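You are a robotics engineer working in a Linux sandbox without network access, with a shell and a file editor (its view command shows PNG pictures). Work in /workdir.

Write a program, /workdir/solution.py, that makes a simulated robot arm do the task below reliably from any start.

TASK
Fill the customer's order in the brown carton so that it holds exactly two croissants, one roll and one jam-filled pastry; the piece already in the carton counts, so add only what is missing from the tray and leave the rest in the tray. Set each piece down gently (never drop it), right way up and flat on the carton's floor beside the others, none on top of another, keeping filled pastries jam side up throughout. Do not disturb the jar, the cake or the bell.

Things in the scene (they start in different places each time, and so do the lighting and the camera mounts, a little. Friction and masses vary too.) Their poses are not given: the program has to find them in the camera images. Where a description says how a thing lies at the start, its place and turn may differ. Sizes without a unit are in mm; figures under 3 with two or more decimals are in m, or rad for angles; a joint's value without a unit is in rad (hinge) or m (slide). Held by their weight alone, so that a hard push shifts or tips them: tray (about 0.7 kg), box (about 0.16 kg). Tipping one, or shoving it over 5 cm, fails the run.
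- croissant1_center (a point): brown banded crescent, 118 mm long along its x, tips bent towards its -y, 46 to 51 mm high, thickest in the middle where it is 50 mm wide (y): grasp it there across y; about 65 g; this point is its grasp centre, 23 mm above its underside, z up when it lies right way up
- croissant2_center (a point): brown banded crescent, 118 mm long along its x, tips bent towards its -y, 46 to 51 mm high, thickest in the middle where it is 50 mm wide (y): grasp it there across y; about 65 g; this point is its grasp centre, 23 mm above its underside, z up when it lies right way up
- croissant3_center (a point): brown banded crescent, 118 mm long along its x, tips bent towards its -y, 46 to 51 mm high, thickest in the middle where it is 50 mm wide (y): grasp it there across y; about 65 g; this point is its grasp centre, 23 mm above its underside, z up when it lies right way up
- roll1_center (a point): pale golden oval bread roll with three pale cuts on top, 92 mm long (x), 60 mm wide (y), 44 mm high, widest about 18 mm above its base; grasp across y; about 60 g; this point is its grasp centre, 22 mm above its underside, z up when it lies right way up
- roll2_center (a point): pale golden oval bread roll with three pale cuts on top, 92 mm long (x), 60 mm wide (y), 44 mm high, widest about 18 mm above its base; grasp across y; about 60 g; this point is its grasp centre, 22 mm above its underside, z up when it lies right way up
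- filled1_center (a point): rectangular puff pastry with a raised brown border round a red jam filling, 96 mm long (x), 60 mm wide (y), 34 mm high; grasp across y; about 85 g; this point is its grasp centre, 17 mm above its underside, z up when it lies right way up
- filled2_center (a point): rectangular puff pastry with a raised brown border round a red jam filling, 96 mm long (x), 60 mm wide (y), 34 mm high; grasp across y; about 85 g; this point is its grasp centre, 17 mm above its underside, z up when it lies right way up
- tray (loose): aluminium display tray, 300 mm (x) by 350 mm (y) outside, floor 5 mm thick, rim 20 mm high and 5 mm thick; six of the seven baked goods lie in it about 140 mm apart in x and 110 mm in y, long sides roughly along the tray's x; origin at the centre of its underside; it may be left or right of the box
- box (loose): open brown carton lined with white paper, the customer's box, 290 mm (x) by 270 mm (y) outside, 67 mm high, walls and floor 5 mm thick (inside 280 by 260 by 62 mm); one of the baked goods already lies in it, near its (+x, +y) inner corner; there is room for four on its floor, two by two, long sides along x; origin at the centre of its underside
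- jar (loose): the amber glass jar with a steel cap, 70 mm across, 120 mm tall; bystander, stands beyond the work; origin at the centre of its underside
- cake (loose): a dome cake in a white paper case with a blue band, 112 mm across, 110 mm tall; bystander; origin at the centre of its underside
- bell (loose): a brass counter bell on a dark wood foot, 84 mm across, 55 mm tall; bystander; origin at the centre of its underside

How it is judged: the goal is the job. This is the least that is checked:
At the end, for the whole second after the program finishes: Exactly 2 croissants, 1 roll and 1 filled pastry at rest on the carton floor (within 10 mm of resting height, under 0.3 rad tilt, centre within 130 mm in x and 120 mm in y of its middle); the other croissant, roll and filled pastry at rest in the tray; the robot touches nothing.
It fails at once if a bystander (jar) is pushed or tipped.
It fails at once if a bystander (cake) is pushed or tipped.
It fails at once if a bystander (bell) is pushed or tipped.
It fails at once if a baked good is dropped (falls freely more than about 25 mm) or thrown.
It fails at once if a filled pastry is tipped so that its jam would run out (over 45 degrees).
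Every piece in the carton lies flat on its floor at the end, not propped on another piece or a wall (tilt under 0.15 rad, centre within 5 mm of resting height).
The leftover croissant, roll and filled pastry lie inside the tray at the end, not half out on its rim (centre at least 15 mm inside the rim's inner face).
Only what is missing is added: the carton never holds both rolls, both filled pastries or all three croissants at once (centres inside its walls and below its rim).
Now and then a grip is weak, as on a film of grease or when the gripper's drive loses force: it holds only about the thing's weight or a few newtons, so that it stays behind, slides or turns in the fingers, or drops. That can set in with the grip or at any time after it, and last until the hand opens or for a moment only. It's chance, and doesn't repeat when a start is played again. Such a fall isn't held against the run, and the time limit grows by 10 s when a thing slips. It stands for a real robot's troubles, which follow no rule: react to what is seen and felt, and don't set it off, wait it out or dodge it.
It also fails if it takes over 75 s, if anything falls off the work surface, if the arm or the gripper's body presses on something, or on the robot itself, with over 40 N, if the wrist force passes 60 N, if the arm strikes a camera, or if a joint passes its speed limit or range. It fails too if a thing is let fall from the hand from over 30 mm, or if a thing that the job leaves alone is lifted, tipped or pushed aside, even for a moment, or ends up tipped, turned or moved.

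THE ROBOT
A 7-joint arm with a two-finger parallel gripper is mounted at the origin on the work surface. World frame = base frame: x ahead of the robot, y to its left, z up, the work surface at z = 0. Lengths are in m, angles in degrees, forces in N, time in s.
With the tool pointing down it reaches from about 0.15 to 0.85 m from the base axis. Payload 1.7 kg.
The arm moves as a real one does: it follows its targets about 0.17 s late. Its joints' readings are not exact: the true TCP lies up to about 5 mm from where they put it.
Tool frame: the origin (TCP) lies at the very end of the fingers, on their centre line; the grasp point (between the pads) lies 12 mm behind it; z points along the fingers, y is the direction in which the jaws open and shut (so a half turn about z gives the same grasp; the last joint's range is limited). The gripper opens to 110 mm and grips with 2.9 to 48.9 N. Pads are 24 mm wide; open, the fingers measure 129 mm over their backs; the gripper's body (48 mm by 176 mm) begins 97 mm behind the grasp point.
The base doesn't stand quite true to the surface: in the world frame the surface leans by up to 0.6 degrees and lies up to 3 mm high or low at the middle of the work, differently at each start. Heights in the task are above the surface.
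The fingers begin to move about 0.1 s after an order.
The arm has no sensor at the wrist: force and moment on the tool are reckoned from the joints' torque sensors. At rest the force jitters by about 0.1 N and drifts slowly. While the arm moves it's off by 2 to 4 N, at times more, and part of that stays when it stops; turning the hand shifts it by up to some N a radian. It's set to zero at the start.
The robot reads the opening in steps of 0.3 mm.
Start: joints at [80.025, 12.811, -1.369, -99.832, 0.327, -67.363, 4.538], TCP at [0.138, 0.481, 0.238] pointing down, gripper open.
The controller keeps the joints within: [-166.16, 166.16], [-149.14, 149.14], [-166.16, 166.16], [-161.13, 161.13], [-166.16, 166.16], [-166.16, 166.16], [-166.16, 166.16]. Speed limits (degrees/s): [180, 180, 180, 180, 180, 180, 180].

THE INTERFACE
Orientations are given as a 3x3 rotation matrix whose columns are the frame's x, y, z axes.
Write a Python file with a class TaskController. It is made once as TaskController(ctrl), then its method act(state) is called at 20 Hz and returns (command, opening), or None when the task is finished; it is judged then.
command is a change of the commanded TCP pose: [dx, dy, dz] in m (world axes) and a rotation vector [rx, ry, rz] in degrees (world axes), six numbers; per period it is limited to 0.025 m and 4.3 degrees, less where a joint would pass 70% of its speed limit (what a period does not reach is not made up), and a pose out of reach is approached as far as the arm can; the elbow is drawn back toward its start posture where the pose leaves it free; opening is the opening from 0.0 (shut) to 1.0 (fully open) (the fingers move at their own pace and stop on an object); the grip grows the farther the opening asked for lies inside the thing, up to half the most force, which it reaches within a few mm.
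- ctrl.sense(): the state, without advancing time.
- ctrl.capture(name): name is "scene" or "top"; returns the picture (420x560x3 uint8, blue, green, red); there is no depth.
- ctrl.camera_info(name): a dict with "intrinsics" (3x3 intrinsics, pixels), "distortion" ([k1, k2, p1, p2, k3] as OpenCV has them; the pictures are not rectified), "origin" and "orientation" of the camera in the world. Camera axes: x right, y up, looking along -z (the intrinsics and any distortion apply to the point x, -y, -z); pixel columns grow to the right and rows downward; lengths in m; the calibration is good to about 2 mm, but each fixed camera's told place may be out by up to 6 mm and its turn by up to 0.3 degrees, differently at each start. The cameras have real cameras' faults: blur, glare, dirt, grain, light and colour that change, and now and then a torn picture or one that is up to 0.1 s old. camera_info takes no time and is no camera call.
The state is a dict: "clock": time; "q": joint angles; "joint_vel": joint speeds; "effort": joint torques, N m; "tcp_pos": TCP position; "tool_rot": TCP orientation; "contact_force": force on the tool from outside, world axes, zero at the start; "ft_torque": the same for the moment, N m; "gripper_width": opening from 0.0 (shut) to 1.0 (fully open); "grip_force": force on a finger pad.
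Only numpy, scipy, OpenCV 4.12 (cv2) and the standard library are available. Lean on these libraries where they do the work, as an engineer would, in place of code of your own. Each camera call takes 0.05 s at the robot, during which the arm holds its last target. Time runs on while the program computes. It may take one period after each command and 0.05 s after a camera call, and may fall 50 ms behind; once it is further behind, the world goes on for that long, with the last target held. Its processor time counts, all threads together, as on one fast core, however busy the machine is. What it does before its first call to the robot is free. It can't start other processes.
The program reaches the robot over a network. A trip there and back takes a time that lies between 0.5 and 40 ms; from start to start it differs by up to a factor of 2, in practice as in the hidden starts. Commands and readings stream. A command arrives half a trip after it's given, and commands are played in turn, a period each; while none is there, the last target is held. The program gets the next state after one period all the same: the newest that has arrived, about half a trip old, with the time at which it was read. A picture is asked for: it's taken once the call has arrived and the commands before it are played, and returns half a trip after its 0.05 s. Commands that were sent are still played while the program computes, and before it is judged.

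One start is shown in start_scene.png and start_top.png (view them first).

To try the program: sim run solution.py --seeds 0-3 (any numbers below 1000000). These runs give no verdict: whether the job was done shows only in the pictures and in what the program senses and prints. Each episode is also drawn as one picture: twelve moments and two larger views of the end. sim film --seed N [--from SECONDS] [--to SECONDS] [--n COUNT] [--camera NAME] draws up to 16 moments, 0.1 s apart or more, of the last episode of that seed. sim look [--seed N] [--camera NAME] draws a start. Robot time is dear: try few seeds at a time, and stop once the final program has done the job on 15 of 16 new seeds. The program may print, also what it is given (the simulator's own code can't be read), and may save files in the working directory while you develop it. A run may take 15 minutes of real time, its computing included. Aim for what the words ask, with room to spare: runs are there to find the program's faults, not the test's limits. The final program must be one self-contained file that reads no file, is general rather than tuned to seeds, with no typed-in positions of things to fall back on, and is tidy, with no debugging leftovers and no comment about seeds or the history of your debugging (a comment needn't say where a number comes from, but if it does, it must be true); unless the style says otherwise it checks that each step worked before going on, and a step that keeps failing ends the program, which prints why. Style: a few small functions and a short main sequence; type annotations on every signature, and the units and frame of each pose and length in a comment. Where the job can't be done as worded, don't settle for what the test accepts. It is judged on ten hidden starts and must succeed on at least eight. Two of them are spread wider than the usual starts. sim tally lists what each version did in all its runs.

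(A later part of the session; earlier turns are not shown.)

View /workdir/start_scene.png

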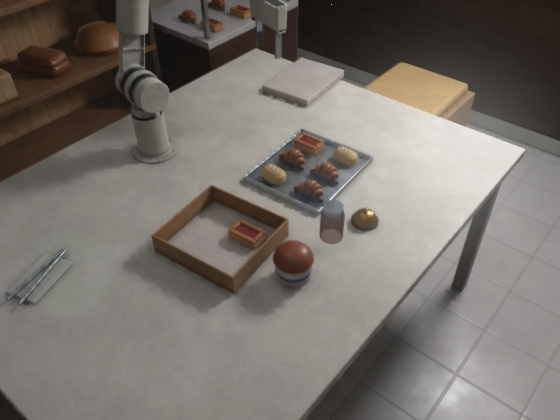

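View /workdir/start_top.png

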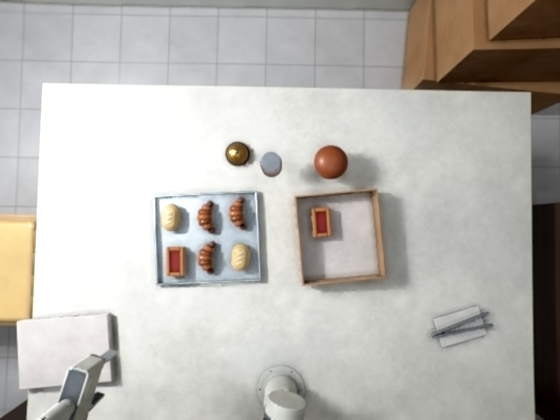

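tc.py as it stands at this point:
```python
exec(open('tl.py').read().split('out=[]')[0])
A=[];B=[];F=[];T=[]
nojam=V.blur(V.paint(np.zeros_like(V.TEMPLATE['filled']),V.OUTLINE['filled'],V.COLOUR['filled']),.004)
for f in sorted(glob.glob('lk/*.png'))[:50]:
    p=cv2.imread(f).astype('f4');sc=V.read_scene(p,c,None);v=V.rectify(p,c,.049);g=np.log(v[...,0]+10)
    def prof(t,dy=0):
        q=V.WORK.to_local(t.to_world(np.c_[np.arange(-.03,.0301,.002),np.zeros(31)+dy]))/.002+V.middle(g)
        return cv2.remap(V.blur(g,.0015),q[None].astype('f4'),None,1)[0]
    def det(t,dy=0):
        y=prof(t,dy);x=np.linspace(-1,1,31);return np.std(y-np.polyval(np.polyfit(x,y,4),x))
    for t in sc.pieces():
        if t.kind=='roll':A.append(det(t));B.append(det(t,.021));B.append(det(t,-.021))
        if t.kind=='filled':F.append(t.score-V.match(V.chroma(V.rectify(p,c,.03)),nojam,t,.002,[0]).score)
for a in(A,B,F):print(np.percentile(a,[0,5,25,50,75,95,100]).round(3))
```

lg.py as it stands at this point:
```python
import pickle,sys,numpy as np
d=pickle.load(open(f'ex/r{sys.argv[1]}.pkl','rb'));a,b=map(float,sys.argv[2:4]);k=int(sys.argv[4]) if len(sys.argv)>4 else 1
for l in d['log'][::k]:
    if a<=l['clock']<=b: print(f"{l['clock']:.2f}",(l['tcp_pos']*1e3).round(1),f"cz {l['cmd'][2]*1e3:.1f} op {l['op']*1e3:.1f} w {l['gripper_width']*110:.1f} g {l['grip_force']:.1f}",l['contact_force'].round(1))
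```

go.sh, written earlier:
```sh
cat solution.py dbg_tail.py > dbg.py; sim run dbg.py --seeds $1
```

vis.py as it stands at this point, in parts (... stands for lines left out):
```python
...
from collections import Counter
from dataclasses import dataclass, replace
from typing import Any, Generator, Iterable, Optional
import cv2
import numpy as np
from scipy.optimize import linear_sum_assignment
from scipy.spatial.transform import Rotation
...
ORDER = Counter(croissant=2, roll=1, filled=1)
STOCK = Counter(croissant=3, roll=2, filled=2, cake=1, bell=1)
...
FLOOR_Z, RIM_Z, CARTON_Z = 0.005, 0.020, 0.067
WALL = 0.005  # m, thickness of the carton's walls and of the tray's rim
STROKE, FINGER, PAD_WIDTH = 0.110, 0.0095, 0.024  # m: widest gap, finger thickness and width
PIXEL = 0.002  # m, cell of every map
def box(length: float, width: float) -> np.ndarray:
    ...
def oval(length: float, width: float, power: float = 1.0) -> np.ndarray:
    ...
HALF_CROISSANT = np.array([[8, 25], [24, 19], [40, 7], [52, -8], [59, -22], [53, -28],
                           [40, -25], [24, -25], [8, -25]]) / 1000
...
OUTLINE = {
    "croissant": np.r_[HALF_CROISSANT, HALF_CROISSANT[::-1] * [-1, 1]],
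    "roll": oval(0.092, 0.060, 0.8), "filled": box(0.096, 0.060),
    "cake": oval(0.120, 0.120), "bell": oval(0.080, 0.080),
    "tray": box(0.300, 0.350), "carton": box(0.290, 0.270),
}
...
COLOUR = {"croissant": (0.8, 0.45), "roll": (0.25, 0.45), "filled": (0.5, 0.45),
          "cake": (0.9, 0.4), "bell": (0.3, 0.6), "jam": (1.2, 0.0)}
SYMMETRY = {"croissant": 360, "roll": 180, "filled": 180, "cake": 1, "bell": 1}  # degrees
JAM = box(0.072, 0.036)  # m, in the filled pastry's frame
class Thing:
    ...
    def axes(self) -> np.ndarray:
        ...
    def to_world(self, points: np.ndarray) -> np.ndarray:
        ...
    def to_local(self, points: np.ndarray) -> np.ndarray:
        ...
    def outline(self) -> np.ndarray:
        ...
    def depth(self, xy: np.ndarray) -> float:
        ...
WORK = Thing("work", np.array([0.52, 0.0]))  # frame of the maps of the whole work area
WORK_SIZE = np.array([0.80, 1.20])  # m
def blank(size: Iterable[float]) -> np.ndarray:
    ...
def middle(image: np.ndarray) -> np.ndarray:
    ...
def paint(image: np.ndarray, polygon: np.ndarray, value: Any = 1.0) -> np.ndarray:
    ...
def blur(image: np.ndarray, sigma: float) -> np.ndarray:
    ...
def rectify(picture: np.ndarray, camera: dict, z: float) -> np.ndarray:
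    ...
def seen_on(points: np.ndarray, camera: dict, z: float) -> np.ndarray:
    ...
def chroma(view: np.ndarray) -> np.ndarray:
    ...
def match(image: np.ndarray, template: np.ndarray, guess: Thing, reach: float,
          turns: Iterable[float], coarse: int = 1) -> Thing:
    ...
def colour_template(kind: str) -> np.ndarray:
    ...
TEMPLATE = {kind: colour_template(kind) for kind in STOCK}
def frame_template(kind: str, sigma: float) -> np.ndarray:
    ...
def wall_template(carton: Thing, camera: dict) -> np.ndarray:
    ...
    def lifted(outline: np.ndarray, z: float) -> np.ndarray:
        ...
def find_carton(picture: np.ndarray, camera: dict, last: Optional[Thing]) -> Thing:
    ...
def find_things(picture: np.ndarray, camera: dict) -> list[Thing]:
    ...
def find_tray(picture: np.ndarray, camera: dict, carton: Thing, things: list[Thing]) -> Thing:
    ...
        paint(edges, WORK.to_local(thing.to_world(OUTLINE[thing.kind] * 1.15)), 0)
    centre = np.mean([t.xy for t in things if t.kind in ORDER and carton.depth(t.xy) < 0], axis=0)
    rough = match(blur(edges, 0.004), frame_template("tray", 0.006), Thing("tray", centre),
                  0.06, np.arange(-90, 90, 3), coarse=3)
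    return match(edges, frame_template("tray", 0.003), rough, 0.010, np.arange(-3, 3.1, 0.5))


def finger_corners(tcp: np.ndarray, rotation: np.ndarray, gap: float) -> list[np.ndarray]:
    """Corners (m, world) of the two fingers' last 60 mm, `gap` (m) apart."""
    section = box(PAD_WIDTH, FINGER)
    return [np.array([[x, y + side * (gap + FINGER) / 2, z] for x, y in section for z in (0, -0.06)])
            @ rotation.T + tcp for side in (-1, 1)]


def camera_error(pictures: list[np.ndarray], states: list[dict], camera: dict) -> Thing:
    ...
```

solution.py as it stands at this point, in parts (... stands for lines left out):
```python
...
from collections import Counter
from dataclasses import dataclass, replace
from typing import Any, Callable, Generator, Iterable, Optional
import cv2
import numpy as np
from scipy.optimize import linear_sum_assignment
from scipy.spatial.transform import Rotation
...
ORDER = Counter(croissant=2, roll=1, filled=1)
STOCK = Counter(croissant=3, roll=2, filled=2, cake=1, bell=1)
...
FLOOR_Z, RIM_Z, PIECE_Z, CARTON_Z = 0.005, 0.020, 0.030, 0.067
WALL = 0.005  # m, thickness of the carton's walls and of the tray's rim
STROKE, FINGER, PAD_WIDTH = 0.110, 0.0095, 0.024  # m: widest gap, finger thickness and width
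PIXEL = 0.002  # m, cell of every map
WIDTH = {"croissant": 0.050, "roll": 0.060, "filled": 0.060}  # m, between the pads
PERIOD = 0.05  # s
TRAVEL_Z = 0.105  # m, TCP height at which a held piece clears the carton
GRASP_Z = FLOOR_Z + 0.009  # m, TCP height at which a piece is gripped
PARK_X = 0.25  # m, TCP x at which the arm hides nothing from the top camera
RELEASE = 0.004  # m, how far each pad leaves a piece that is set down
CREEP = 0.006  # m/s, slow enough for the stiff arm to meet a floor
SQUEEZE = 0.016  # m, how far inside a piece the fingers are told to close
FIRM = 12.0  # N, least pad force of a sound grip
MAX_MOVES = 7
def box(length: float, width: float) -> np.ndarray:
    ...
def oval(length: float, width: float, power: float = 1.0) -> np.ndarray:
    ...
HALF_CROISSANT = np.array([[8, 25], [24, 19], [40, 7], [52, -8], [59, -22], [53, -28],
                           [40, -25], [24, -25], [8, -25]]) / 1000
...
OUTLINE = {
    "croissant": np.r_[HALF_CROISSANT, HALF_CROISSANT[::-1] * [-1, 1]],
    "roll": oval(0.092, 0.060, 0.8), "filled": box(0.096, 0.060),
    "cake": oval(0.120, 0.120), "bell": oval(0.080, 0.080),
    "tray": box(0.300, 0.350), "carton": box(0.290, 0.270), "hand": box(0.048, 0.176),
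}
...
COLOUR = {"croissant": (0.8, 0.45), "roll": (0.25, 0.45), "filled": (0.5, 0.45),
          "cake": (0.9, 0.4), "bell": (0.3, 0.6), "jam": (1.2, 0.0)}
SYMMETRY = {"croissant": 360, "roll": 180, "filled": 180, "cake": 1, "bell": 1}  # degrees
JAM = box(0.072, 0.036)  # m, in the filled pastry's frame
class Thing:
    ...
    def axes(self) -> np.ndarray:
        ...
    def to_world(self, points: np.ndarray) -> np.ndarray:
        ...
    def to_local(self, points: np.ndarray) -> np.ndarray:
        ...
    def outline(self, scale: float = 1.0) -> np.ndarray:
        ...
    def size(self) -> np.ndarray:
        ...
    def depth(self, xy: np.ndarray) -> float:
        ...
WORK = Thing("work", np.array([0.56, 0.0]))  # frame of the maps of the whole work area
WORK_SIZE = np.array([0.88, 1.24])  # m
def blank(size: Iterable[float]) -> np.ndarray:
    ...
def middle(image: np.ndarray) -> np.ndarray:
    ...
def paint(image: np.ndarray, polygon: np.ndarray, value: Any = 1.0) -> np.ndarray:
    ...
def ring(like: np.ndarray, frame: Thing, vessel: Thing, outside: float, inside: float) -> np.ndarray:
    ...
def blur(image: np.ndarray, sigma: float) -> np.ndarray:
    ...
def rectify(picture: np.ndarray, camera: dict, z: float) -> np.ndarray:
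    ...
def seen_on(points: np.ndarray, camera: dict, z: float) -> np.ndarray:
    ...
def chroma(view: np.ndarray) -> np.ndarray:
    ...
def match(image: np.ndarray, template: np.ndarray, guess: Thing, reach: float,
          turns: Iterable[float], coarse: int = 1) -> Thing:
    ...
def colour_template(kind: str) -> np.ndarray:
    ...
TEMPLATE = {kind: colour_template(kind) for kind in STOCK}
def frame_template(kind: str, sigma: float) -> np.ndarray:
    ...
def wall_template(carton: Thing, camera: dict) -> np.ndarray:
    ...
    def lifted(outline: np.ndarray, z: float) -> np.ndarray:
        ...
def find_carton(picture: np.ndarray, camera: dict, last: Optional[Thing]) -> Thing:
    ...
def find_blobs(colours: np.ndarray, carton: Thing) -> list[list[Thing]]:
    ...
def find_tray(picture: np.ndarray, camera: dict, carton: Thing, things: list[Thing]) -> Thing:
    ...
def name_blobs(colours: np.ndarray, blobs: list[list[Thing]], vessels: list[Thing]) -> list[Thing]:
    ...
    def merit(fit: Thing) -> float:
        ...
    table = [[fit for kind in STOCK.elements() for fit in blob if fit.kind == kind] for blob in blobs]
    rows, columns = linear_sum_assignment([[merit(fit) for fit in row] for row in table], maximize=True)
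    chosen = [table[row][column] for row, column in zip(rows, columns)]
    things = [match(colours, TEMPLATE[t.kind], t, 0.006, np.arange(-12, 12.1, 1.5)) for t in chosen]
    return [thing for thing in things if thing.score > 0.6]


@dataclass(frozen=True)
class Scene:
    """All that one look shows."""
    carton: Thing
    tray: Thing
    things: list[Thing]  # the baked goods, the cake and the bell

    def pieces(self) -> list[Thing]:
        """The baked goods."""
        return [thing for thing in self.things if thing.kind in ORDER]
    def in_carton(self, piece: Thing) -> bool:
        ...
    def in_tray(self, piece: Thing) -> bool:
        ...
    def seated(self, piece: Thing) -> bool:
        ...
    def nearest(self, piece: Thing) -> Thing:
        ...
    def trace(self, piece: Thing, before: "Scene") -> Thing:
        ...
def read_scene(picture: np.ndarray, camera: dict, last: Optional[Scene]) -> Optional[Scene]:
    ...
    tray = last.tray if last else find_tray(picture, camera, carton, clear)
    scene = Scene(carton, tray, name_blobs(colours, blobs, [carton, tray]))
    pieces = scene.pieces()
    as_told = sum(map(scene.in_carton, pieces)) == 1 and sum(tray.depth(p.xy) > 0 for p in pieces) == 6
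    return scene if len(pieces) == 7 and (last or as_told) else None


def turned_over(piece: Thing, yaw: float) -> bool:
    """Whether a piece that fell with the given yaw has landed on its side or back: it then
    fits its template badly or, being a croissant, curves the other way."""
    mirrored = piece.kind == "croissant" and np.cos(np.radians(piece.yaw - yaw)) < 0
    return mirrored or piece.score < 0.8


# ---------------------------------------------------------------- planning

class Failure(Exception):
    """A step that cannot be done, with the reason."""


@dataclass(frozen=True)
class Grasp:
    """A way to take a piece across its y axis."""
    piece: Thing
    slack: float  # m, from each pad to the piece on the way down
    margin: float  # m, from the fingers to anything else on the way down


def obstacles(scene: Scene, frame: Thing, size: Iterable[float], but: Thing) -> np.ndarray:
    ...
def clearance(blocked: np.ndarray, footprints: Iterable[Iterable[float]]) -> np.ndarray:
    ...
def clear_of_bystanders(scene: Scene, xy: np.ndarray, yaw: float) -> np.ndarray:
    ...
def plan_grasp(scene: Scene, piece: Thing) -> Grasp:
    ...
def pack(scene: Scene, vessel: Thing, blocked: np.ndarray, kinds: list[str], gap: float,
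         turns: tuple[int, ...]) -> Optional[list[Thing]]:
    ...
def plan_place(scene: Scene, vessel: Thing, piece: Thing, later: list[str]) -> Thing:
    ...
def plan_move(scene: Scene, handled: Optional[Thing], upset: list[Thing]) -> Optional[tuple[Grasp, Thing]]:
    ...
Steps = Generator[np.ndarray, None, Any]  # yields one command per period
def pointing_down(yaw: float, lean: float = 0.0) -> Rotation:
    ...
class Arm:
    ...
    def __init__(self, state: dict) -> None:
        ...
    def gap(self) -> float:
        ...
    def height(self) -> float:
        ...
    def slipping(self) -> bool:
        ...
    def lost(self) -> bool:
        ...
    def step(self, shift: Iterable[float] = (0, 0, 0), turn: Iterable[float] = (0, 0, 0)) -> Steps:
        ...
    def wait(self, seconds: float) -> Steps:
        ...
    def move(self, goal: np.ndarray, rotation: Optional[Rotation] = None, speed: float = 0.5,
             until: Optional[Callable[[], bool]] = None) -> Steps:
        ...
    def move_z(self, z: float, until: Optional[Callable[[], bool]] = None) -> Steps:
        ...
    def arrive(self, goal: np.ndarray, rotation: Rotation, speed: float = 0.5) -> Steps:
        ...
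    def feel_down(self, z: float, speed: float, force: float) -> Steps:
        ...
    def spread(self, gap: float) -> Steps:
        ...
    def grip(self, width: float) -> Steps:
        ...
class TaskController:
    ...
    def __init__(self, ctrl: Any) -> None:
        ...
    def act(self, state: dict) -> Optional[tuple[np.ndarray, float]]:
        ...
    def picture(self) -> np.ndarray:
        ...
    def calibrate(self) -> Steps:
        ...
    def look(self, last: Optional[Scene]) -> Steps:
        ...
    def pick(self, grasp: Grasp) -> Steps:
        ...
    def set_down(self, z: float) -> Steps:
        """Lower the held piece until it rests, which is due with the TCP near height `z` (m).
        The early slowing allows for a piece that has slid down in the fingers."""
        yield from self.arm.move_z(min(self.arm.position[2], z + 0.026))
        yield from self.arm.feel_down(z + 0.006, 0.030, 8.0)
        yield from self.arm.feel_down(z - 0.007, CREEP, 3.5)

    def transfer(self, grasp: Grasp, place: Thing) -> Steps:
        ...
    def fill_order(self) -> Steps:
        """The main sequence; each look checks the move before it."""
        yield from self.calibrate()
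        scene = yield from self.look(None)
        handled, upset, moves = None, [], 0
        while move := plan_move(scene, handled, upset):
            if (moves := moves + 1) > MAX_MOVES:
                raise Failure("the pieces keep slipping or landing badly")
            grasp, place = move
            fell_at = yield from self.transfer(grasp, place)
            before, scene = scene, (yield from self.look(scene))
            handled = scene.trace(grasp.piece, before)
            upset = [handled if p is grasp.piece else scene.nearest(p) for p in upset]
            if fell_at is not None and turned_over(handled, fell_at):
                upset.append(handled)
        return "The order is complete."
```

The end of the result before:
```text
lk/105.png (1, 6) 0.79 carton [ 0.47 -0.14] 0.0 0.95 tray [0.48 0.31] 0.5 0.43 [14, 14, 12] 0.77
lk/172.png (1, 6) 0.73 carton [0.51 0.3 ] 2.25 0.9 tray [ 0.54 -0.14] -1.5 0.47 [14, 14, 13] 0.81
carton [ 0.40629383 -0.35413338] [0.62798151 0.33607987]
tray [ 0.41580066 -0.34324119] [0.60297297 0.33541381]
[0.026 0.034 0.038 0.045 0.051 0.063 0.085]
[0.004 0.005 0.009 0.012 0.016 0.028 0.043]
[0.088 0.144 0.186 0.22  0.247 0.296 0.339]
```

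```bash
cd /workdir; python3 - <<'E'
s=open('solution.py').read()
def sub(a,b,new):
    global s
    i=s.index(a);j=s.index(b,i) if b else len(s);s=s[:i]+new+s[j:]
def rep(a,b):
    global s
    assert s.count(a)==1,a
    s=s.replace(a,b)
sub('def turned_over','# ------','''def right_way_up(picture: np.ndarray, camera: dict, piece: Thing, yaw: float) -> bool:
    """Whether a piece that fell from the hand at `yaw` still faces up: a croissant curves the
    same way as before, a filled pastry shows its jam and a roll shows its cuts."""
    if piece.kind == "croissant":
        return np.cos(np.radians(piece.yaw - yaw)) > 0
    view = blur(rectify(picture, camera, 0.045), 0.0015)
    along = np.arange(-0.030, 0.031, PIXEL)  # m, on the piece's long axis
    cells = WORK.to_local(piece.to_world(np.c_[along, 0 * along])) / PIXEL + middle(view)
    cells = cells[None].astype("f4")
    if piece.kind == "filled":
        redness, yellowness = cv2.remap(chroma(view), cells, None, cv2.INTER_LINEAR)[0].mean(axis=0)
        return yellowness < 0.4 * redness
    blue = np.log(cv2.remap(view, cells, None, cv2.INTER_LINEAR)[0, :, 0] + 10)
    return np.std(blue - np.polynomial.Polynomial.fit(along, blue, 4)(along)) > 0.02


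''')
rep("turned_over(handled, fell_at)","not right_way_up(self.picture(), self.camera, handled, fell_at)")
rep("z - 0.007, CREEP","z - 0.010, CREEP")
open('solution.py','w').write(s)
E
cat > tc.py <<'E'
exec(open('tl.py').read().split('out=[]')[0])
n=Counter()
for f in sorted(glob.glob('lk/*.png')):
    p=cv2.imread(f).astype('f4');sc=V.read_scene(p,c,None)
    for t in sc.pieces():
        n[t.kind,bool(V.right_way_up(p,c,t,t.yaw))]+=1
        if t.kind=='roll':n['roll as filled',bool(V.right_way_up(p,c,replace(t,kind='filled'),0))]+=1
print(n)
E
python3 tc.py; sh go.sh 140,148,169,150
```

```text
Counter({('croissant', True): 240, ('filled', True): 160, ('roll as filled', False): 160, ('roll', True): 159, ('roll', False): 1})
seed 140: stopped at 3.47 s: the program stopped with an error, or used up its computing time (3.47 s)
  peaks (forces smoothed over 0.04 s; joint_speed as a share of its limit): {'wrist_N': 0.9, 'joint_speed': 0.26}
  printed:
    Traceback (most recent call last):
      File "/workdir/dbg.py", line 684, in act
        r=super().act(st); s.log.append(dict(st,cmd=s.arm.position.copy(),op=s.arm.opening,held=s.arm.held))
      File "/workdir/dbg.py", line 578, in act
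        return next(self.steps), float(np.clip(self.arm.opening / STROKE, 0, 1))
               ~~~~^^^^^^^^^^^^
      File "/workdir/dbg.py", line 662, in fill_order
        yield from self.calibrate()
      File "/workdir/dbg.py", line 691, in calibrate
        yield from super().calibrate(); print(s.t(),'calib',((s.o0-s.camera['origin'])*1e3).round(1))
        ^^^^^^^^^^^^^^^^^^^^^^^^^^^^^^
      File "/workdir/dbg.py", line 600, in calibrate
        error = camera_error(pictures, states, self.camera)
                ^^^^^^^^^^^^
    NameError: name 'camera_error' is not defined
    id 54903
seed 148: stopped at 3.43 s: the program stopped with an error, or used up its computing time (3.43 s)
  peaks (forces smoothed over 0.04 s; joint_speed as a share of its limit): {'wrist_N': 0.93, 'joint_speed': 0.27}
  printed:
    Traceback (most recent call last):
      File "/workdir/dbg.py", line 684, in act
        r=super().act(st); s.log.append(dict(st,cmd=s.arm.position.copy(),op=s.arm.opening,held=s.arm.held))
      File "/workdir/dbg.py", line 578, in act
        return next(self.steps), float(np.clip(self.arm.opening / STROKE, 0, 1))
               ~~~~^^^^^^^^^^^^
      File "/workdir/dbg.py", line 662, in fill_order
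        yield from self.calibrate()
      File "/workdir/dbg.py", line 691, in calibrate
        yield from super().calibrate(); print(s.t(),'calib',((s.o0-s.camera['origin'])*1e3).round(1))
        ^^^^^^^^^^^^^^^^^^^^^^^^^^^^^^
      File "/workdir/dbg.py", line 600, in calibrate
        error = camera_error(pictures, states, self.camera)
                ^^^^^^^^^^^^
    NameError: name 'camera_error' is not defined
    id 53755
seed 169: stopped at 3.45 s: the program stopped with an error, or used up its computing time (3.45 s)
  peaks (forces smoothed over 0.04 s; joint_speed as a share of its limit): {'wrist_N': 1.0, 'joint_speed': 0.28}
  printed:
    Traceback (most recent call last):
      File "/workdir/dbg.py", line 684, in act
        r=super().act(st); s.log.append(dict(st,cmd=s.arm.position.copy(),op=s.arm.opening,held=s.arm.held))
      File "/workdir/dbg.py", line 578, in act
        return next(self.steps), float(np.clip(self.arm.opening / STROKE, 0, 1))
               ~~~~^^^^^^^^^^^^
      File "/workdir/dbg.py", line 662, in fill_order
        yield from self.calibrate()
      File "/workdir/dbg.py", line 691, in calibrate
        yield from super().calibrate(); print(s.t(),'calib',((s.o0-s.camera['origin'])*1e3).round(1))
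        ^^^^^^^^^^^^^^^^^^^^^^^^^^^^^^
      File "/workdir/dbg.py", line 600, in calibrate
        error = camera_error(pictures, states, self.camera)
                ^^^^^^^^^^^^
    NameError: name 'camera_error' is not defined
    id 55126
seed 150: stopped at 3.38 s: the program stopped with an error, or used up its computing time (3.38 s)
  peaks (forces smoothed over 0.04 s; joint_speed as a share of its limit): {'wrist_N': 0.92, 'joint_speed': 0.27}
  printed:
    Traceback (most recent call last):
      File "/workdir/dbg.py", line 684, in act
        r=super().act(st); s.log.append(dict(st,cmd=s.arm.position.copy(),op=s.arm.opening,held=s.arm.held))
      File "/workdir/dbg.py", line 578, in act
        return next(self.steps), float(np.clip(self.arm.opening / STROKE, 0, 1))
               ~~~~^^^^^^^^^^^^
      File "/workdir/dbg.py", line 662, in fill_order
        yield from self.calibrate()
      File "/workdir/dbg.py", line 691, in calibrate
        yield from super().calibrate(); print(s.t(),'calib',((s.o0-s.camera['origin'])*1e3).round(1))
        ^^^^^^^^^^^^^^^^^^^^^^^^^^^^^^
      File "/workdir/dbg.py", line 600, in calibrate
        error = camera_error(pictures, states, self.camera)
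                ^^^^^^^^^^^^
    NameError: name 'camera_error' is not defined
    id 53605
seed 140 drawn, picture: /workdir/pics/film_36_140.png
seed 148 drawn, picture: /workdir/pics/film_36_148.png
seed 150 drawn, picture: /workdir/pics/film_36_150.png
seed 169 drawn, picture: /workdir/pics/film_36_169.png
4 run
```

```bash
cd /workdir; python3 - <<'E'
s=open('solution.py').read();v=open('vis.py').read()
s=s.replace('@dataclass(frozen=True)\nclass Scene',v[v.index('def finger_corners'):]+'\n\n@dataclass(frozen=True)\nclass Scene')
open('solution.py','w').write(s)
E
cat > lint.py <<'E'
import ast,builtins,solution
t=ast.parse(open('solution.py').read())
st={n.id for n in ast.walk(t) if isinstance(n,ast.Name) and isinstance(n.ctx,ast.Store)}|{n.arg for n in ast.walk(t) if isinstance(n,ast.arg)}|{getattr(n,'name',0) for n in ast.walk(t)}
ld={n.id for n in ast.walk(t) if isinstance(n,ast.Name) and isinstance(n.ctx,ast.Load)}
bad=ld-st-set(dir(builtins))-set(dir(solution));print('undefined',bad,'unused',{n for n in dir(solution) if n[0]!='_'}-ld);assert not bad
E
python3 lint.py && sh go.sh 140,148,169,150
```

```text
undefined set() unused {'TaskController'}
seed 140: ran (42.72 s, 2.19 s of it while the program computed)
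  peaks (forces smoothed over 0.04 s; joint_speed as a share of its limit): {'wrist_N': 7.65, 'joint_speed': 0.35}
  printed:
    id 54903
      3.2 calib [-2.  2.  0.]
      4.0 look  carton [ 0.58  -0.257] -3.5 fC0.96 fT0.95 cT0.92 cT0.86 cT0.83 rT0.97 rT0.97
      4.0 roll [0.518 0.096] 4 margin 14 -> [ 0.5   -0.254] -4 w 58.3->58.3 F 23.3..23.4 z 14.3->15.3 Fz 10
     15.5 look err [0.1 1.8] 6 carton [ 0.58  -0.257] -3.5 fC0.96 fT0.94 cT0.92 cT0.81 cT0.82 rT0.96 rC0.95
     15.5 croissant [ 0.651 -0.018] 345 margin 14 -> [ 0.654 -0.219] -4 w 49.7->49.7 F 24.4..24.4 z 14.4->14.9 Fz 7
     28.7 look err [-0.3  1.1] 5 carton [ 0.58  -0.257] -3.5 fC0.97 fT0.93 cC0.91 cT0.81 cT0.82 rT0.96 rC0.95
     28.7 croissant [0.662 0.192] 3 margin 11 -> [ 0.547 -0.174] -4 w 49.7->49.7 F 24.4..24.4 z 14.4->16.0 Fz 9
     40.6 look err [1.2 0.5] 2 carton [ 0.58  -0.257] -3.5 fC0.97 fT0.93 cC0.93 cC0.87 cT0.81 rC0.94 rT0.95
    The order is complete.
seed 148: ran (51.4 s, 3.02 s of it while the program computed)
  peaks (forces smoothed over 0.04 s; joint_speed as a share of its limit): {'wrist_N': 7.77, 'joint_speed': 0.45}
  printed:
    id 53755
      3.2 calib [ 4. -2.  0.]
      3.9 look  carton [0.575 0.26 ] -3.8 fT0.98 fT0.97 cT0.92 cT0.93 cT0.92 rT0.97 rC0.83
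      3.9 filled [ 0.636 -0.238] 10 margin 14 -> [0.503 0.337] -4 w 59.8->59.8 F 24.4..24.5 z 14.0->19.6 Fz 11
     15.9 look err [-7.5  2.8] -1 carton [0.575 0.26 ] -3.8 fT0.97 cT0.92 cT0.91 cT0.90 fC0.93 rT0.97 rC0.83
    The grip on the croissant gave way during the lift.
     15.9 croissant [ 0.496 -0.142] -2 margin 14 -> [0.508 0.254] -4 w 49.7->49.7 F 4.9..24.5 z 14.0->16.8 Fz 10
     24.9 look err [-17.5  85. ] -1 carton [0.575 0.26 ] -3.8 fT0.97 cT0.91 cT0.91 cT0.91 fC0.93 rT0.97 rC0.83
     24.9 croissant [ 0.496 -0.142] -2 margin 14 -> [0.508 0.254] -4 w 49.7->49.7 F 24.4..24.4 z 14.0->17.6 Fz 8
     35.9 look err [-4.1 -2.3] 1 carton [0.575 0.26 ] -3.8 fT0.97 cT0.92 cT0.91 fC0.92 cC0.88 rT0.97 rC0.84
     35.9 croissant [ 0.638 -0.128] 12 margin 14 -> [0.638 0.221] -4 w 49.7->49.7 F 12.9..13.6 z 13.9->7.3 Fz 7
     49.3 look err [-4.  -3.8] 2 carton [0.575 0.26 ] -3.8 fT0.97 cT0.91 fC0.92 cC0.88 cC0.92 rT0.97 rC0.82
    The order is complete.
seed 169: ran (39.83 s, 1.35 s of it while the program computed)
  peaks (forces smoothed over 0.04 s; joint_speed as a share of its limit): {'wrist_N': 17.91, 'joint_speed': 0.42}
  printed:
    id 55126
      3.2 calib [-2.  4.  0.]
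      3.9 look  carton [ 0.419 -0.102] 3.0 fT0.96 cT0.88 cC0.91 cT0.88 fT0.94 rT0.93 rT0.94
      3.9 filled [0.362 0.226] -2 margin 14 -> [ 0.353 -0.169] 3 w 59.8->59.8 F 24.4..24.5 z 14.1->14.7 Fz 17
     15.0 look err [ 3.5 -1.1] 2 carton [ 0.419 -0.102] 2.8 fC0.97 cT0.89 fT0.94 cT0.89 cC0.90 rT0.92 rT0.93
     15.0 roll [0.5   0.338] -4 margin 14 -> [ 0.346 -0.073] 3 w 57.7->57.7 F 23.8..23.9 z 14.2->16.2 Fz 14
     26.6 look err [4.5 2.8] -1 carton [ 0.419 -0.102] 2.8 fC0.97 cT0.89 cC0.91 fT0.94 cT0.89 rT0.93 rC0.91
     26.6 croissant [0.505 0.221] 9 margin 14 -> [ 0.484 -0.168] 3 w 50.0->50.0 F 24.1..24.1 z 14.2->14.9 Fz 9
     38.0 look err [3.6 0.1] 2 carton [ 0.419 -0.102] 2.8 fC0.95 cT0.89 cC0.88 fT0.94 cC0.90 rT0.92 rC0.89
    The order is complete.
seed 150: ran (41.73 s, 1.51 s of it while the program computed)
  peaks (forces smoothed over 0.04 s; joint_speed as a share of its limit): {'wrist_N': 14.69, 'joint_speed': 0.45}
  printed:
    id 53605
      3.1 calib [-2.  0.  0.]
      3.9 look  carton [ 0.419 -0.277] -5.8 fC0.95 cT0.92 fT0.97 cT0.92 rT0.96 cT0.87 rT0.95
      3.9 roll [0.427 0.305] 168 margin 14 -> [ 0.416 -0.349] -6 w 58.0->58.0 F 23.7..23.8 z 14.1->19.4 Fz 12
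     15.6 look err [0.  0.9] 3 carton [ 0.419 -0.279] -5.5 fC0.95 cT0.92 fT0.97 cT0.92 rC0.95 cT0.87 rT0.95
     15.6 croissant [0.416 0.198] 0 margin 14 -> [ 0.349 -0.272] -6 w 49.7->49.7 F 24.3..24.3 z 14.4->18.6 Fz 17
     26.7 look err [ 2.8 -2.3] -2 carton [ 0.419 -0.279] -5.5 fC0.95 cC0.91 fT0.97 cT0.92 rC0.93 cT0.87 rT0.95
     26.7 croissant [0.566 0.298] -3 margin 14 -> [ 0.402 -0.203] -6 w 49.7->49.7 F 24.3..24.4 z 14.4->19.0 Fz 10
     39.8 look err [1.9 0.9] 1 carton [ 0.419 -0.279] -5.5 fC0.95 cC0.92 cC0.95 fT0.97 rC0.93 cT0.87 rT0.95
    The order is complete.
seed 140 drawn, picture: /workdir/pics/film_40_140.png
seed 148 drawn, picture: /workdir/pics/film_40_148.png
seed 150 drawn, picture: /workdir/pics/film_40_150.png
seed 169 drawn, picture: /workdir/pics/film_40_169.png
4 run
```

```bash
cd /workdir; python3 lg.py 53755 19.6 23.2 2; echo; python3 lg.py 53755 39.6 48 3; python3 lg.py 55126 11.3 13
```

View /workdir/pics/film_40_148.png

```text
19.67 [ 496.3 -141.7   15.7] cz 13.8 op 78.0 w 78.1 g 0.0 [-2.1  2.4  1.7]
19.77 [ 496.2 -141.7   14.9] cz 13.8 op 74.0 w 78.1 g 0.0 [-2.8  2.6  1.3]
19.87 [ 496.2 -141.7   14.3] cz 13.8 op 70.0 w 77.2 g 0.0 [-2.8  2.6  2.4]
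19.97 [ 496.1 -141.7   13.9] cz 13.8 op 66.0 w 73.5 g 0.0 [-2.2  2.6  2.6]
20.07 [ 495.9 -141.7   13.6] cz 13.8 op 62.0 w 69.6 g 0.0 [-1.8  2.2  2.3]
20.17 [ 495.8 -141.7   13.2] cz 13.8 op 58.0 w 65.6 g 0.0 [-2.1  2.5  2. ]
20.27 [ 495.8 -141.7   13.4] cz 13.8 op 54.0 w 61.6 g 0.0 [-2.5  2.8  1.5]
20.37 [ 496.  -141.7   13.7] cz 13.8 op 50.0 w 57.7 g 0.0 [-2.   3.   1.6]
20.47 [ 496.1 -141.7   13.8] cz 13.8 op 46.0 w 53.7 g 0.0 [-2.2  2.6  1.5]
20.57 [ 496.1 -141.7   14. ] cz 13.8 op 36.0 w 49.7 g 21.6 [-2.1  2.7  1.7]
20.67 [ 496.1 -141.7   14. ] cz 13.8 op 28.0 w 49.7 g 24.4 [-2.2  2.6  0.9]
20.77 [ 496.1 -141.7   14. ] cz 13.8 op 28.0 w 49.7 g 24.4 [-2.   2.8  1. ]
20.87 [ 496.1 -141.7   14. ] cz 15.1 op 33.7 w 49.7 g 24.4 [-1.8  2.7  0.8]
20.97 [ 496.1 -141.7   14. ] cz 24.6 op 33.7 w 49.7 g 24.4 [-1.9  2.8  0.9]
21.07 [ 496.  -141.7   15.6] cz 40.4 op 33.7 w 49.7 g 24.4 [-1.7  2.6  0.1]
21.17 [ 494.3 -141.3   22.7] cz 48.2 op 33.7 w 49.7 g 4.9 [-1.6  3.6 -1.5]
21.27 [ 495.3 -141.5   36.6] cz 41.5 op 33.7 w 49.7 g 24.5 [-2.3  2.2 -0.6]
21.37 [ 497.7 -142.2   45.8] cz 38.5 op 33.7 w 49.7 g 24.4 [-1.1  3.8  0.5]
21.47 [ 497.7 -142.    44.7] cz 35.5 op 33.7 w 49.7 g 24.4 [-2.   3.1  0.8]
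21.57 [ 497.  -141.7   40.7] cz 32.5 op 33.7 w 49.7 g 24.5 [-0.7  2.4  1.9]
21.67 [ 496.4 -141.6   36.8] cz 29.5 op 33.7 w 49.7 g 24.5 [-1.4  1.7  1.2]
21.77 [ 496.2 -141.7   33.5] cz 26.5 op 33.7 w 49.7 g 24.5 [-2.2  2.4  1.3]
21.87 [ 496.2 -141.7   30.5] cz 23.5 op 33.7 w 49.7 g 24.5 [-1.4  1.5  1.5]
21.97 [ 496.2 -141.7   27.5] cz 20.5 op 33.7 w 49.7 g 24.5 [-1.2  3.   2.4]
22.07 [ 496.2 -141.7   24.5] cz 18.7 op 33.7 w 49.7 g 24.4 [-2.1  1.9  2.2]
22.17 [ 496.1 -141.7   21.5] cz 18.1 op 33.7 w 49.7 g 24.4 [-2.4  1.9  1. ]
22.27 [ 496.  -141.7   19.5] cz 17.5 op 33.7 w 49.7 g 24.4 [-1.8  2.6  1.7]
22.37 [ 496.1 -141.7   18.6] cz 16.9 op 33.7 w 49.7 g 24.4 [-2.1  2.2  1.9]
22.47 [ 496.2 -141.7   18. ] cz 16.3 op 33.7 w 49.7 g 24.4 [-2.8  3.1  3. ]
22.57 [ 496.2 -141.7   17.4] cz 15.7 op 33.7 w 49.7 g 24.5 [-2.5  3.1  2.2]
22.67 [ 496.2 -141.7   16.9] cz 21.9 op 33.7 w 49.7 g 24.5 [-2.2  3.   7.3]
22.77 [ 496.3 -141.8   16.8] cz 17.4 op 58.0 w 49.7 g 24.5 [-3.1  3.5  9.9]
22.87 [ 496.4 -141.8   17.4] cz 17.4 op 58.0 w 49.7 g 24.5 [-2.1  2.4  1.1]
22.97 [ 496.3 -141.8   17.3] cz 17.4 op 58.0 w 55.5 g 0.0 [-2.   2.6  1.7]
23.07 [ 496.1 -141.7   17.1] cz 22.2 op 58.0 w 57.7 g 0.0 [-1.7  2.1  2.3]
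23.17 [ 495.9 -141.7   17.5] cz 34.7 op 58.0 w 58.0 g 0.0 [-1.9  2.2  0.8]

39.70 [ 637.9 -127.4   16.9] cz 14.7 op 78.0 w 78.1 g 0.0 [-2.6  1.2  2.7]
39.85 [ 637.8 -127.4   15.7] cz 13.8 op 78.0 w 78.1 g 0.0 [-2.2  1.7  3.3]
40.00 [ 637.7 -127.3   14.6] cz 13.8 op 72.0 w 78.1 g 0.0 [-2.1  2.   1.4]
40.15 [ 637.6 -127.3   14.1] cz 13.8 op 66.0 w 73.5 g 0.0 [-2.2  2.2  1.4]
40.30 [ 637.5 -127.3   13.7] cz 13.8 op 60.0 w 67.7 g 0.0 [-2.7  2.   1.6]
40.45 [ 637.4 -127.3   13.3] cz 13.8 op 54.0 w 61.6 g 0.0 [-2.5  1.6  2. ]
40.60 [ 637.3 -127.3   13.2] cz 13.8 op 48.0 w 55.5 g 0.0 [-2.3  1.9  1.7]
40.75 [ 637.5 -127.4   13.6] cz 13.8 op 36.0 w 49.7 g 24.1 [-2.7  1.3  0.6]
40.90 [ 637.5 -127.3   13.7] cz 13.8 op 28.0 w 49.7 g 24.4 [-2.5  1.5  0.8]
41.05 [ 637.6 -127.3   13.9] cz 15.1 op 33.7 w 49.7 g 12.9 [-2.4  1.7  0.9]
41.20 [ 637.8 -127.3   14.4] cz 31.9 op 33.7 w 49.7 g 12.9 [-2.   1.3  0.9]
41.35 [ 635.9 -127.    22.4] cz 59.4 op 33.7 w 49.7 g 12.9 [-2.8  1.6 -1.7]
41.50 [ 637.2 -127.3   45.7] cz 86.9 op 33.7 w 49.7 g 12.9 [-1.9  1.  -1.5]
41.65 [ 638.  -127.5   74. ] cz 103.7 op 33.7 w 49.7 g 12.9 [-1.8  1.4 -0.9]
41.80 [ 638.4 -127.5   96.6] cz 105.0 op 33.7 w 49.7 g 12.9 [-1.8  1.1 -0.3]
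41.95 [ 638.  -126.3  104.4] cz 105.0 op 33.7 w 49.7 g 12.9 [-2.5  0.4 -0.8]
42.10 [ 637.8 -110.6  105. ] cz 105.0 op 33.7 w 49.7 g 12.9 [-1.4 -0.9  0.5]
42.25 [638.1 -75.6 104.8] cz 105.0 op 33.7 w 49.7 g 12.9 [-2.4 -0.6  0.3]
42.40 [638.4 -28.2 105. ] cz 105.0 op 33.7 w 49.7 g 12.9 [-1.9 -0.1  0.9]
42.55 [638.3  27.  105.1] cz 105.0 op 33.7 w 49.7 g 12.9 [-2.7  0.2  0.8]
42.70 [638.4  84.1 105.8] cz 105.0 op 33.7 w 49.7 g 12.9 [-2.4  0.8  0.2]
42.85 [638.3 137.  105.9] cz 105.0 op 33.7 w 49.7 g 12.9 [-1.4  2.  -0.2]
43.00 [638.1 181.5 105.8] cz 105.0 op 33.7 w 49.7 g 12.9 [-2.2  1.8  1.1]
43.15 [637.8 210.8 105.6] cz 105.0 op 33.7 w 49.7 g 12.9 [-1.4  1.7  0.4]
43.30 [637.9 220.3 105.4] cz 103.5 op 33.7 w 49.7 g 12.9 [-2.3  1.6  0.1]
43.45 [638.1 220.8 105.1] cz 85.4 op 33.7 w 49.7 g 12.9 [-2.5  0.8  0.9]
43.60 [639.7 222.3  96.3] cz 59.5 op 33.7 w 49.7 g 12.9 [-2.   2.5  1.8]
43.75 [638.5 221.9  72.6] cz 41.4 op 33.7 w 49.7 g 12.9 [-2.1  2.4  1.6]
43.90 [637.6 221.5  49.6] cz 36.9 op 33.7 w 49.7 g 12.9 [-2.7  2.4  1.6]
44.05 [637.9 221.6  39.7] cz 32.4 op 33.7 w 49.7 g 12.9 [-1.2  2.   1.8]
44.20 [638.7 221.8  35.6] cz 27.9 op 33.7 w 49.7 g 12.9 [-1.9  3.1  1.6]
44.35 [638.6 221.8  31. ] cz 23.4 op 33.7 w 49.7 g 12.9 [-2.8  2.6  1.2]
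44.50 [638.5 221.8  26.2] cz 18.9 op 33.7 w 49.7 g 12.9 [-2.4  2.1  2.3]
44.65 [638.4 221.8  21.6] cz 18.0 op 33.7 w 49.7 g 12.9 [-1.5  4.2  1.3]
44.80 [638.3 221.7  18.9] cz 17.1 op 33.7 w 49.7 g 12.9 [-1.3  1.1  2.5]
44.95 [638.4 221.8  18. ] cz 16.2 op 33.7 w 49.7 g 12.9 [-1.4  2.1  2.5]
45.10 [638.4 221.8  17.1] cz 15.3 op 33.7 w 49.7 g 12.9 [-1.2  1.8  2.7]
45.25 [638.7 221.8  16.5] cz 14.4 op 33.7 w 49.7 g 12.9 [-1.8  1.8  3.9]
45.40 [638.7 221.8  15.5] cz 13.5 op 33.7 w 49.7 g 12.9 [-1.8  1.6  3.4]
45.55 [638.5 221.8  14.4] cz 12.6 op 33.7 w 49.7 g 12.9 [-2.4  1.5  3.7]
45.70 [638.4 221.8  13.4] cz 11.7 op 33.7 w 49.7 g 12.9 [-1.1  1.9  3.8]
45.85 [638.4 221.8  12.4] cz 10.8 op 33.7 w 49.7 g 12.9 [-1.3  2.2  2.7]
46.00 [638.4 221.8  11.5] cz 9.9 op 33.7 w 49.7 g 12.9 [-1.6  2.5  3.4]
46.15 [638.4 221.8  10.6] cz 9.0 op 33.7 w 49.7 g 12.9 [-1.7  2.1  3.2]
46.30 [638.4 221.8   9.7] cz 8.1 op 33.7 w 49.7 g 12.9 [-1.1  2.9  2.9]
46.45 [638.4 221.8   8.8] cz 7.2 op 33.7 w 49.7 g 12.9 [-1.7  3.   3.1]
46.60 [638.4 221.8   7.9] cz 6.3 op 33.7 w 49.7 g 12.9 [-1.8  2.3  3.4]
46.75 [638.4 221.8   7.3] cz 12.3 op 33.7 w 49.7 g 13.3 [-1.9  1.4  6.5]
46.90 [638.6 221.8   7.4] cz 7.8 op 58.0 w 49.7 g 11.7 [-2.1  1.7  1.5]
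47.05 [638.3 221.2   7.4] cz 7.8 op 58.0 w 55.5 g 0.8 [-2.3  1.8  3.4]
47.20 [638.3 220.7   7.4] cz 17.9 op 58.0 w 58.0 g 0.8 [-2.1  2.3  3.4]
47.35 [636.9 221.3  10.9] cz 42.0 op 58.0 w 58.0 g 0.0 [-0.9  2.4 -0.8]
47.50 [637.1 221.6  29.1] cz 70.8 op 58.0 w 58.0 g 0.0 [-2.1  2.6 -1.7]
47.65 [638.5 221.9  56.9] cz 94.9 op 58.0 w 58.0 g 0.0 [-2.2  2.4  0.5]
47.80 [638.9 222.   83.8] cz 105.0 op 58.0 w 58.0 g 0.0 [-2.2  3.1 -0.5]
47.95 [639.1 222.1 101.1] cz 105.0 op 58.0 w 58.0 g 0.0 [-1.4  2.7  1. ]
11.31 [ 353.3 -168.9   66.5] cz 40.1 op 43.8 w 59.8 g 24.4 [ 1.5 -1.7 -0.8]
11.36 [ 353.  -168.9   58.8] cz 38.6 op 43.8 w 59.8 g 24.4 [ 1.1 -2.2 -0.6]
11.41 [ 352.6 -168.8   52. ] cz 37.1 op 43.8 w 59.8 g 24.4 [ 1.2 -2.3 -1. ]
11.46 [ 352.3 -168.7   46.9] cz 35.6 op 43.8 w 59.8 g 24.5 [ 1.3 -0.9 -0.8]
11.51 [ 352.2 -168.7   43.3] cz 34.1 op 43.8 w 59.8 g 24.4 [ 1.6 -2.   0.3]
11.56 [ 352.3 -168.9   40.9] cz 32.6 op 43.8 w 59.8 g 24.4 [ 0.9 -2.2 -0.9]
11.61 [ 352.6 -169.    39.2] cz 31.1 op 43.8 w 59.8 g 24.4 [ 1.6 -2.2 -1.6]
11.66 [ 352.9 -169.1   37.6] cz 29.6 op 43.8 w 59.8 g 24.4 [ 0.8 -2.1 -1.3]
11.71 [ 353.  -169.1   36.1] cz 28.1 op 43.8 w 59.8 g 24.5 [ 1.3 -2.4 -0.5]
11.76 [ 353.  -169.1   34.6] cz 26.6 op 43.8 w 59.8 g 24.4 [ 0.5 -1.8 -0.4]
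11.81 [ 353.  -169.1   33. ] cz 25.1 op 43.8 w 59.8 g 24.4 [ 0.1 -1.9 -0.6]
11.86 [ 353.  -169.    31.4] cz 23.6 op 43.8 w 59.8 g 24.5 [ 1.4 -1.6  0.3]
11.91 [ 352.9 -169.    29.8] cz 22.1 op 43.8 w 59.8 g 24.4 [ 0.7 -3.2  0.2]
11.96 [ 352.9 -169.    28.2] cz 20.6 op 43.8 w 59.8 g 24.4 [ 0.5 -1.7 -0.4]
12.01 [ 352.8 -168.9   26.7] cz 19.1 op 43.8 w 59.8 g 24.4 [ 1.1 -2.3 -0.1]
12.06 [ 352.8 -168.9   25.1] cz 18.8 op 43.8 w 59.8 g 24.4 [ 1.4 -1.8 -1. ]
12.11 [ 352.8 -168.9   23.6] cz 18.5 op 43.8 w 59.8 g 24.4 [ 0.5 -2.3 -0.2]
12.16 [ 352.7 -168.9   22.1] cz 18.2 op 43.8 w 59.8 g 24.4 [ 1.3 -2.5 -0.2]
12.21 [ 352.6 -168.9   20.8] cz 17.9 op 43.8 w 59.8 g 24.4 [ 1.8 -1.7 -1.6]
12.26 [ 352.5 -168.9   19.9] cz 17.6 op 43.8 w 59.8 g 24.4 [ 1.8 -2.  -1.1]
12.31 [ 352.5 -169.    19.3] cz 17.3 op 43.8 w 59.8 g 24.4 [ 1.6 -2.1 -1. ]
12.36 [ 352.6 -169.    18.9] cz 17.0 op 43.8 w 59.8 g 24.5 [ 1.5 -1.9 -0.5]
12.41 [ 352.6 -169.    18.6] cz 16.7 op 43.8 w 59.8 g 24.5 [ 1.3 -1.9 -0.6]
12.46 [ 352.7 -169.    18.3] cz 16.4 op 43.8 w 59.8 g 24.5 [ 1.7 -1.6 -0.8]
12.51 [ 352.7 -169.    18. ] cz 16.1 op 43.8 w 59.8 g 24.4 [ 1.7 -1.6 -1.4]
12.56 [ 352.7 -169.    17.7] cz 15.8 op 43.8 w 59.8 g 24.4 [ 2.  -1.2 -0.7]
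12.61 [ 352.7 -169.    17.3] cz 15.5 op 43.8 w 59.8 g 24.5 [ 1.5 -1.2 -0.8]
12.66 [ 352.7 -169.    17. ] cz 15.2 op 43.8 w 59.8 g 24.4 [ 1.2 -1.7 -0.6]
12.71 [ 352.7 -169.    16.7] cz 14.9 op 43.8 w 59.8 g 24.4 [ 1.4 -1.6 -0.9]
12.76 [ 352.7 -169.    16.4] cz 14.6 op 43.8 w 59.8 g 24.4 [ 0.3 -1.7 -0.9]
12.81 [ 352.7 -169.    16.1] cz 14.3 op 43.8 w 59.8 g 24.4 [ 0.4 -2.  -0.4]
12.86 [ 352.7 -169.    15.8] cz 14.0 op 43.8 w 59.8 g 24.4 [ 0.1 -2.3  0.1]
12.91 [ 352.6 -169.    15.5] cz 13.7 op 43.8 w 59.8 g 24.4 [ 0.7 -1.4  0.2]
12.96 [ 352.7 -169.    15.2] cz 13.4 op 43.8 w 59.8 g 24.5 [ 1.4 -1.1  0.1]
```

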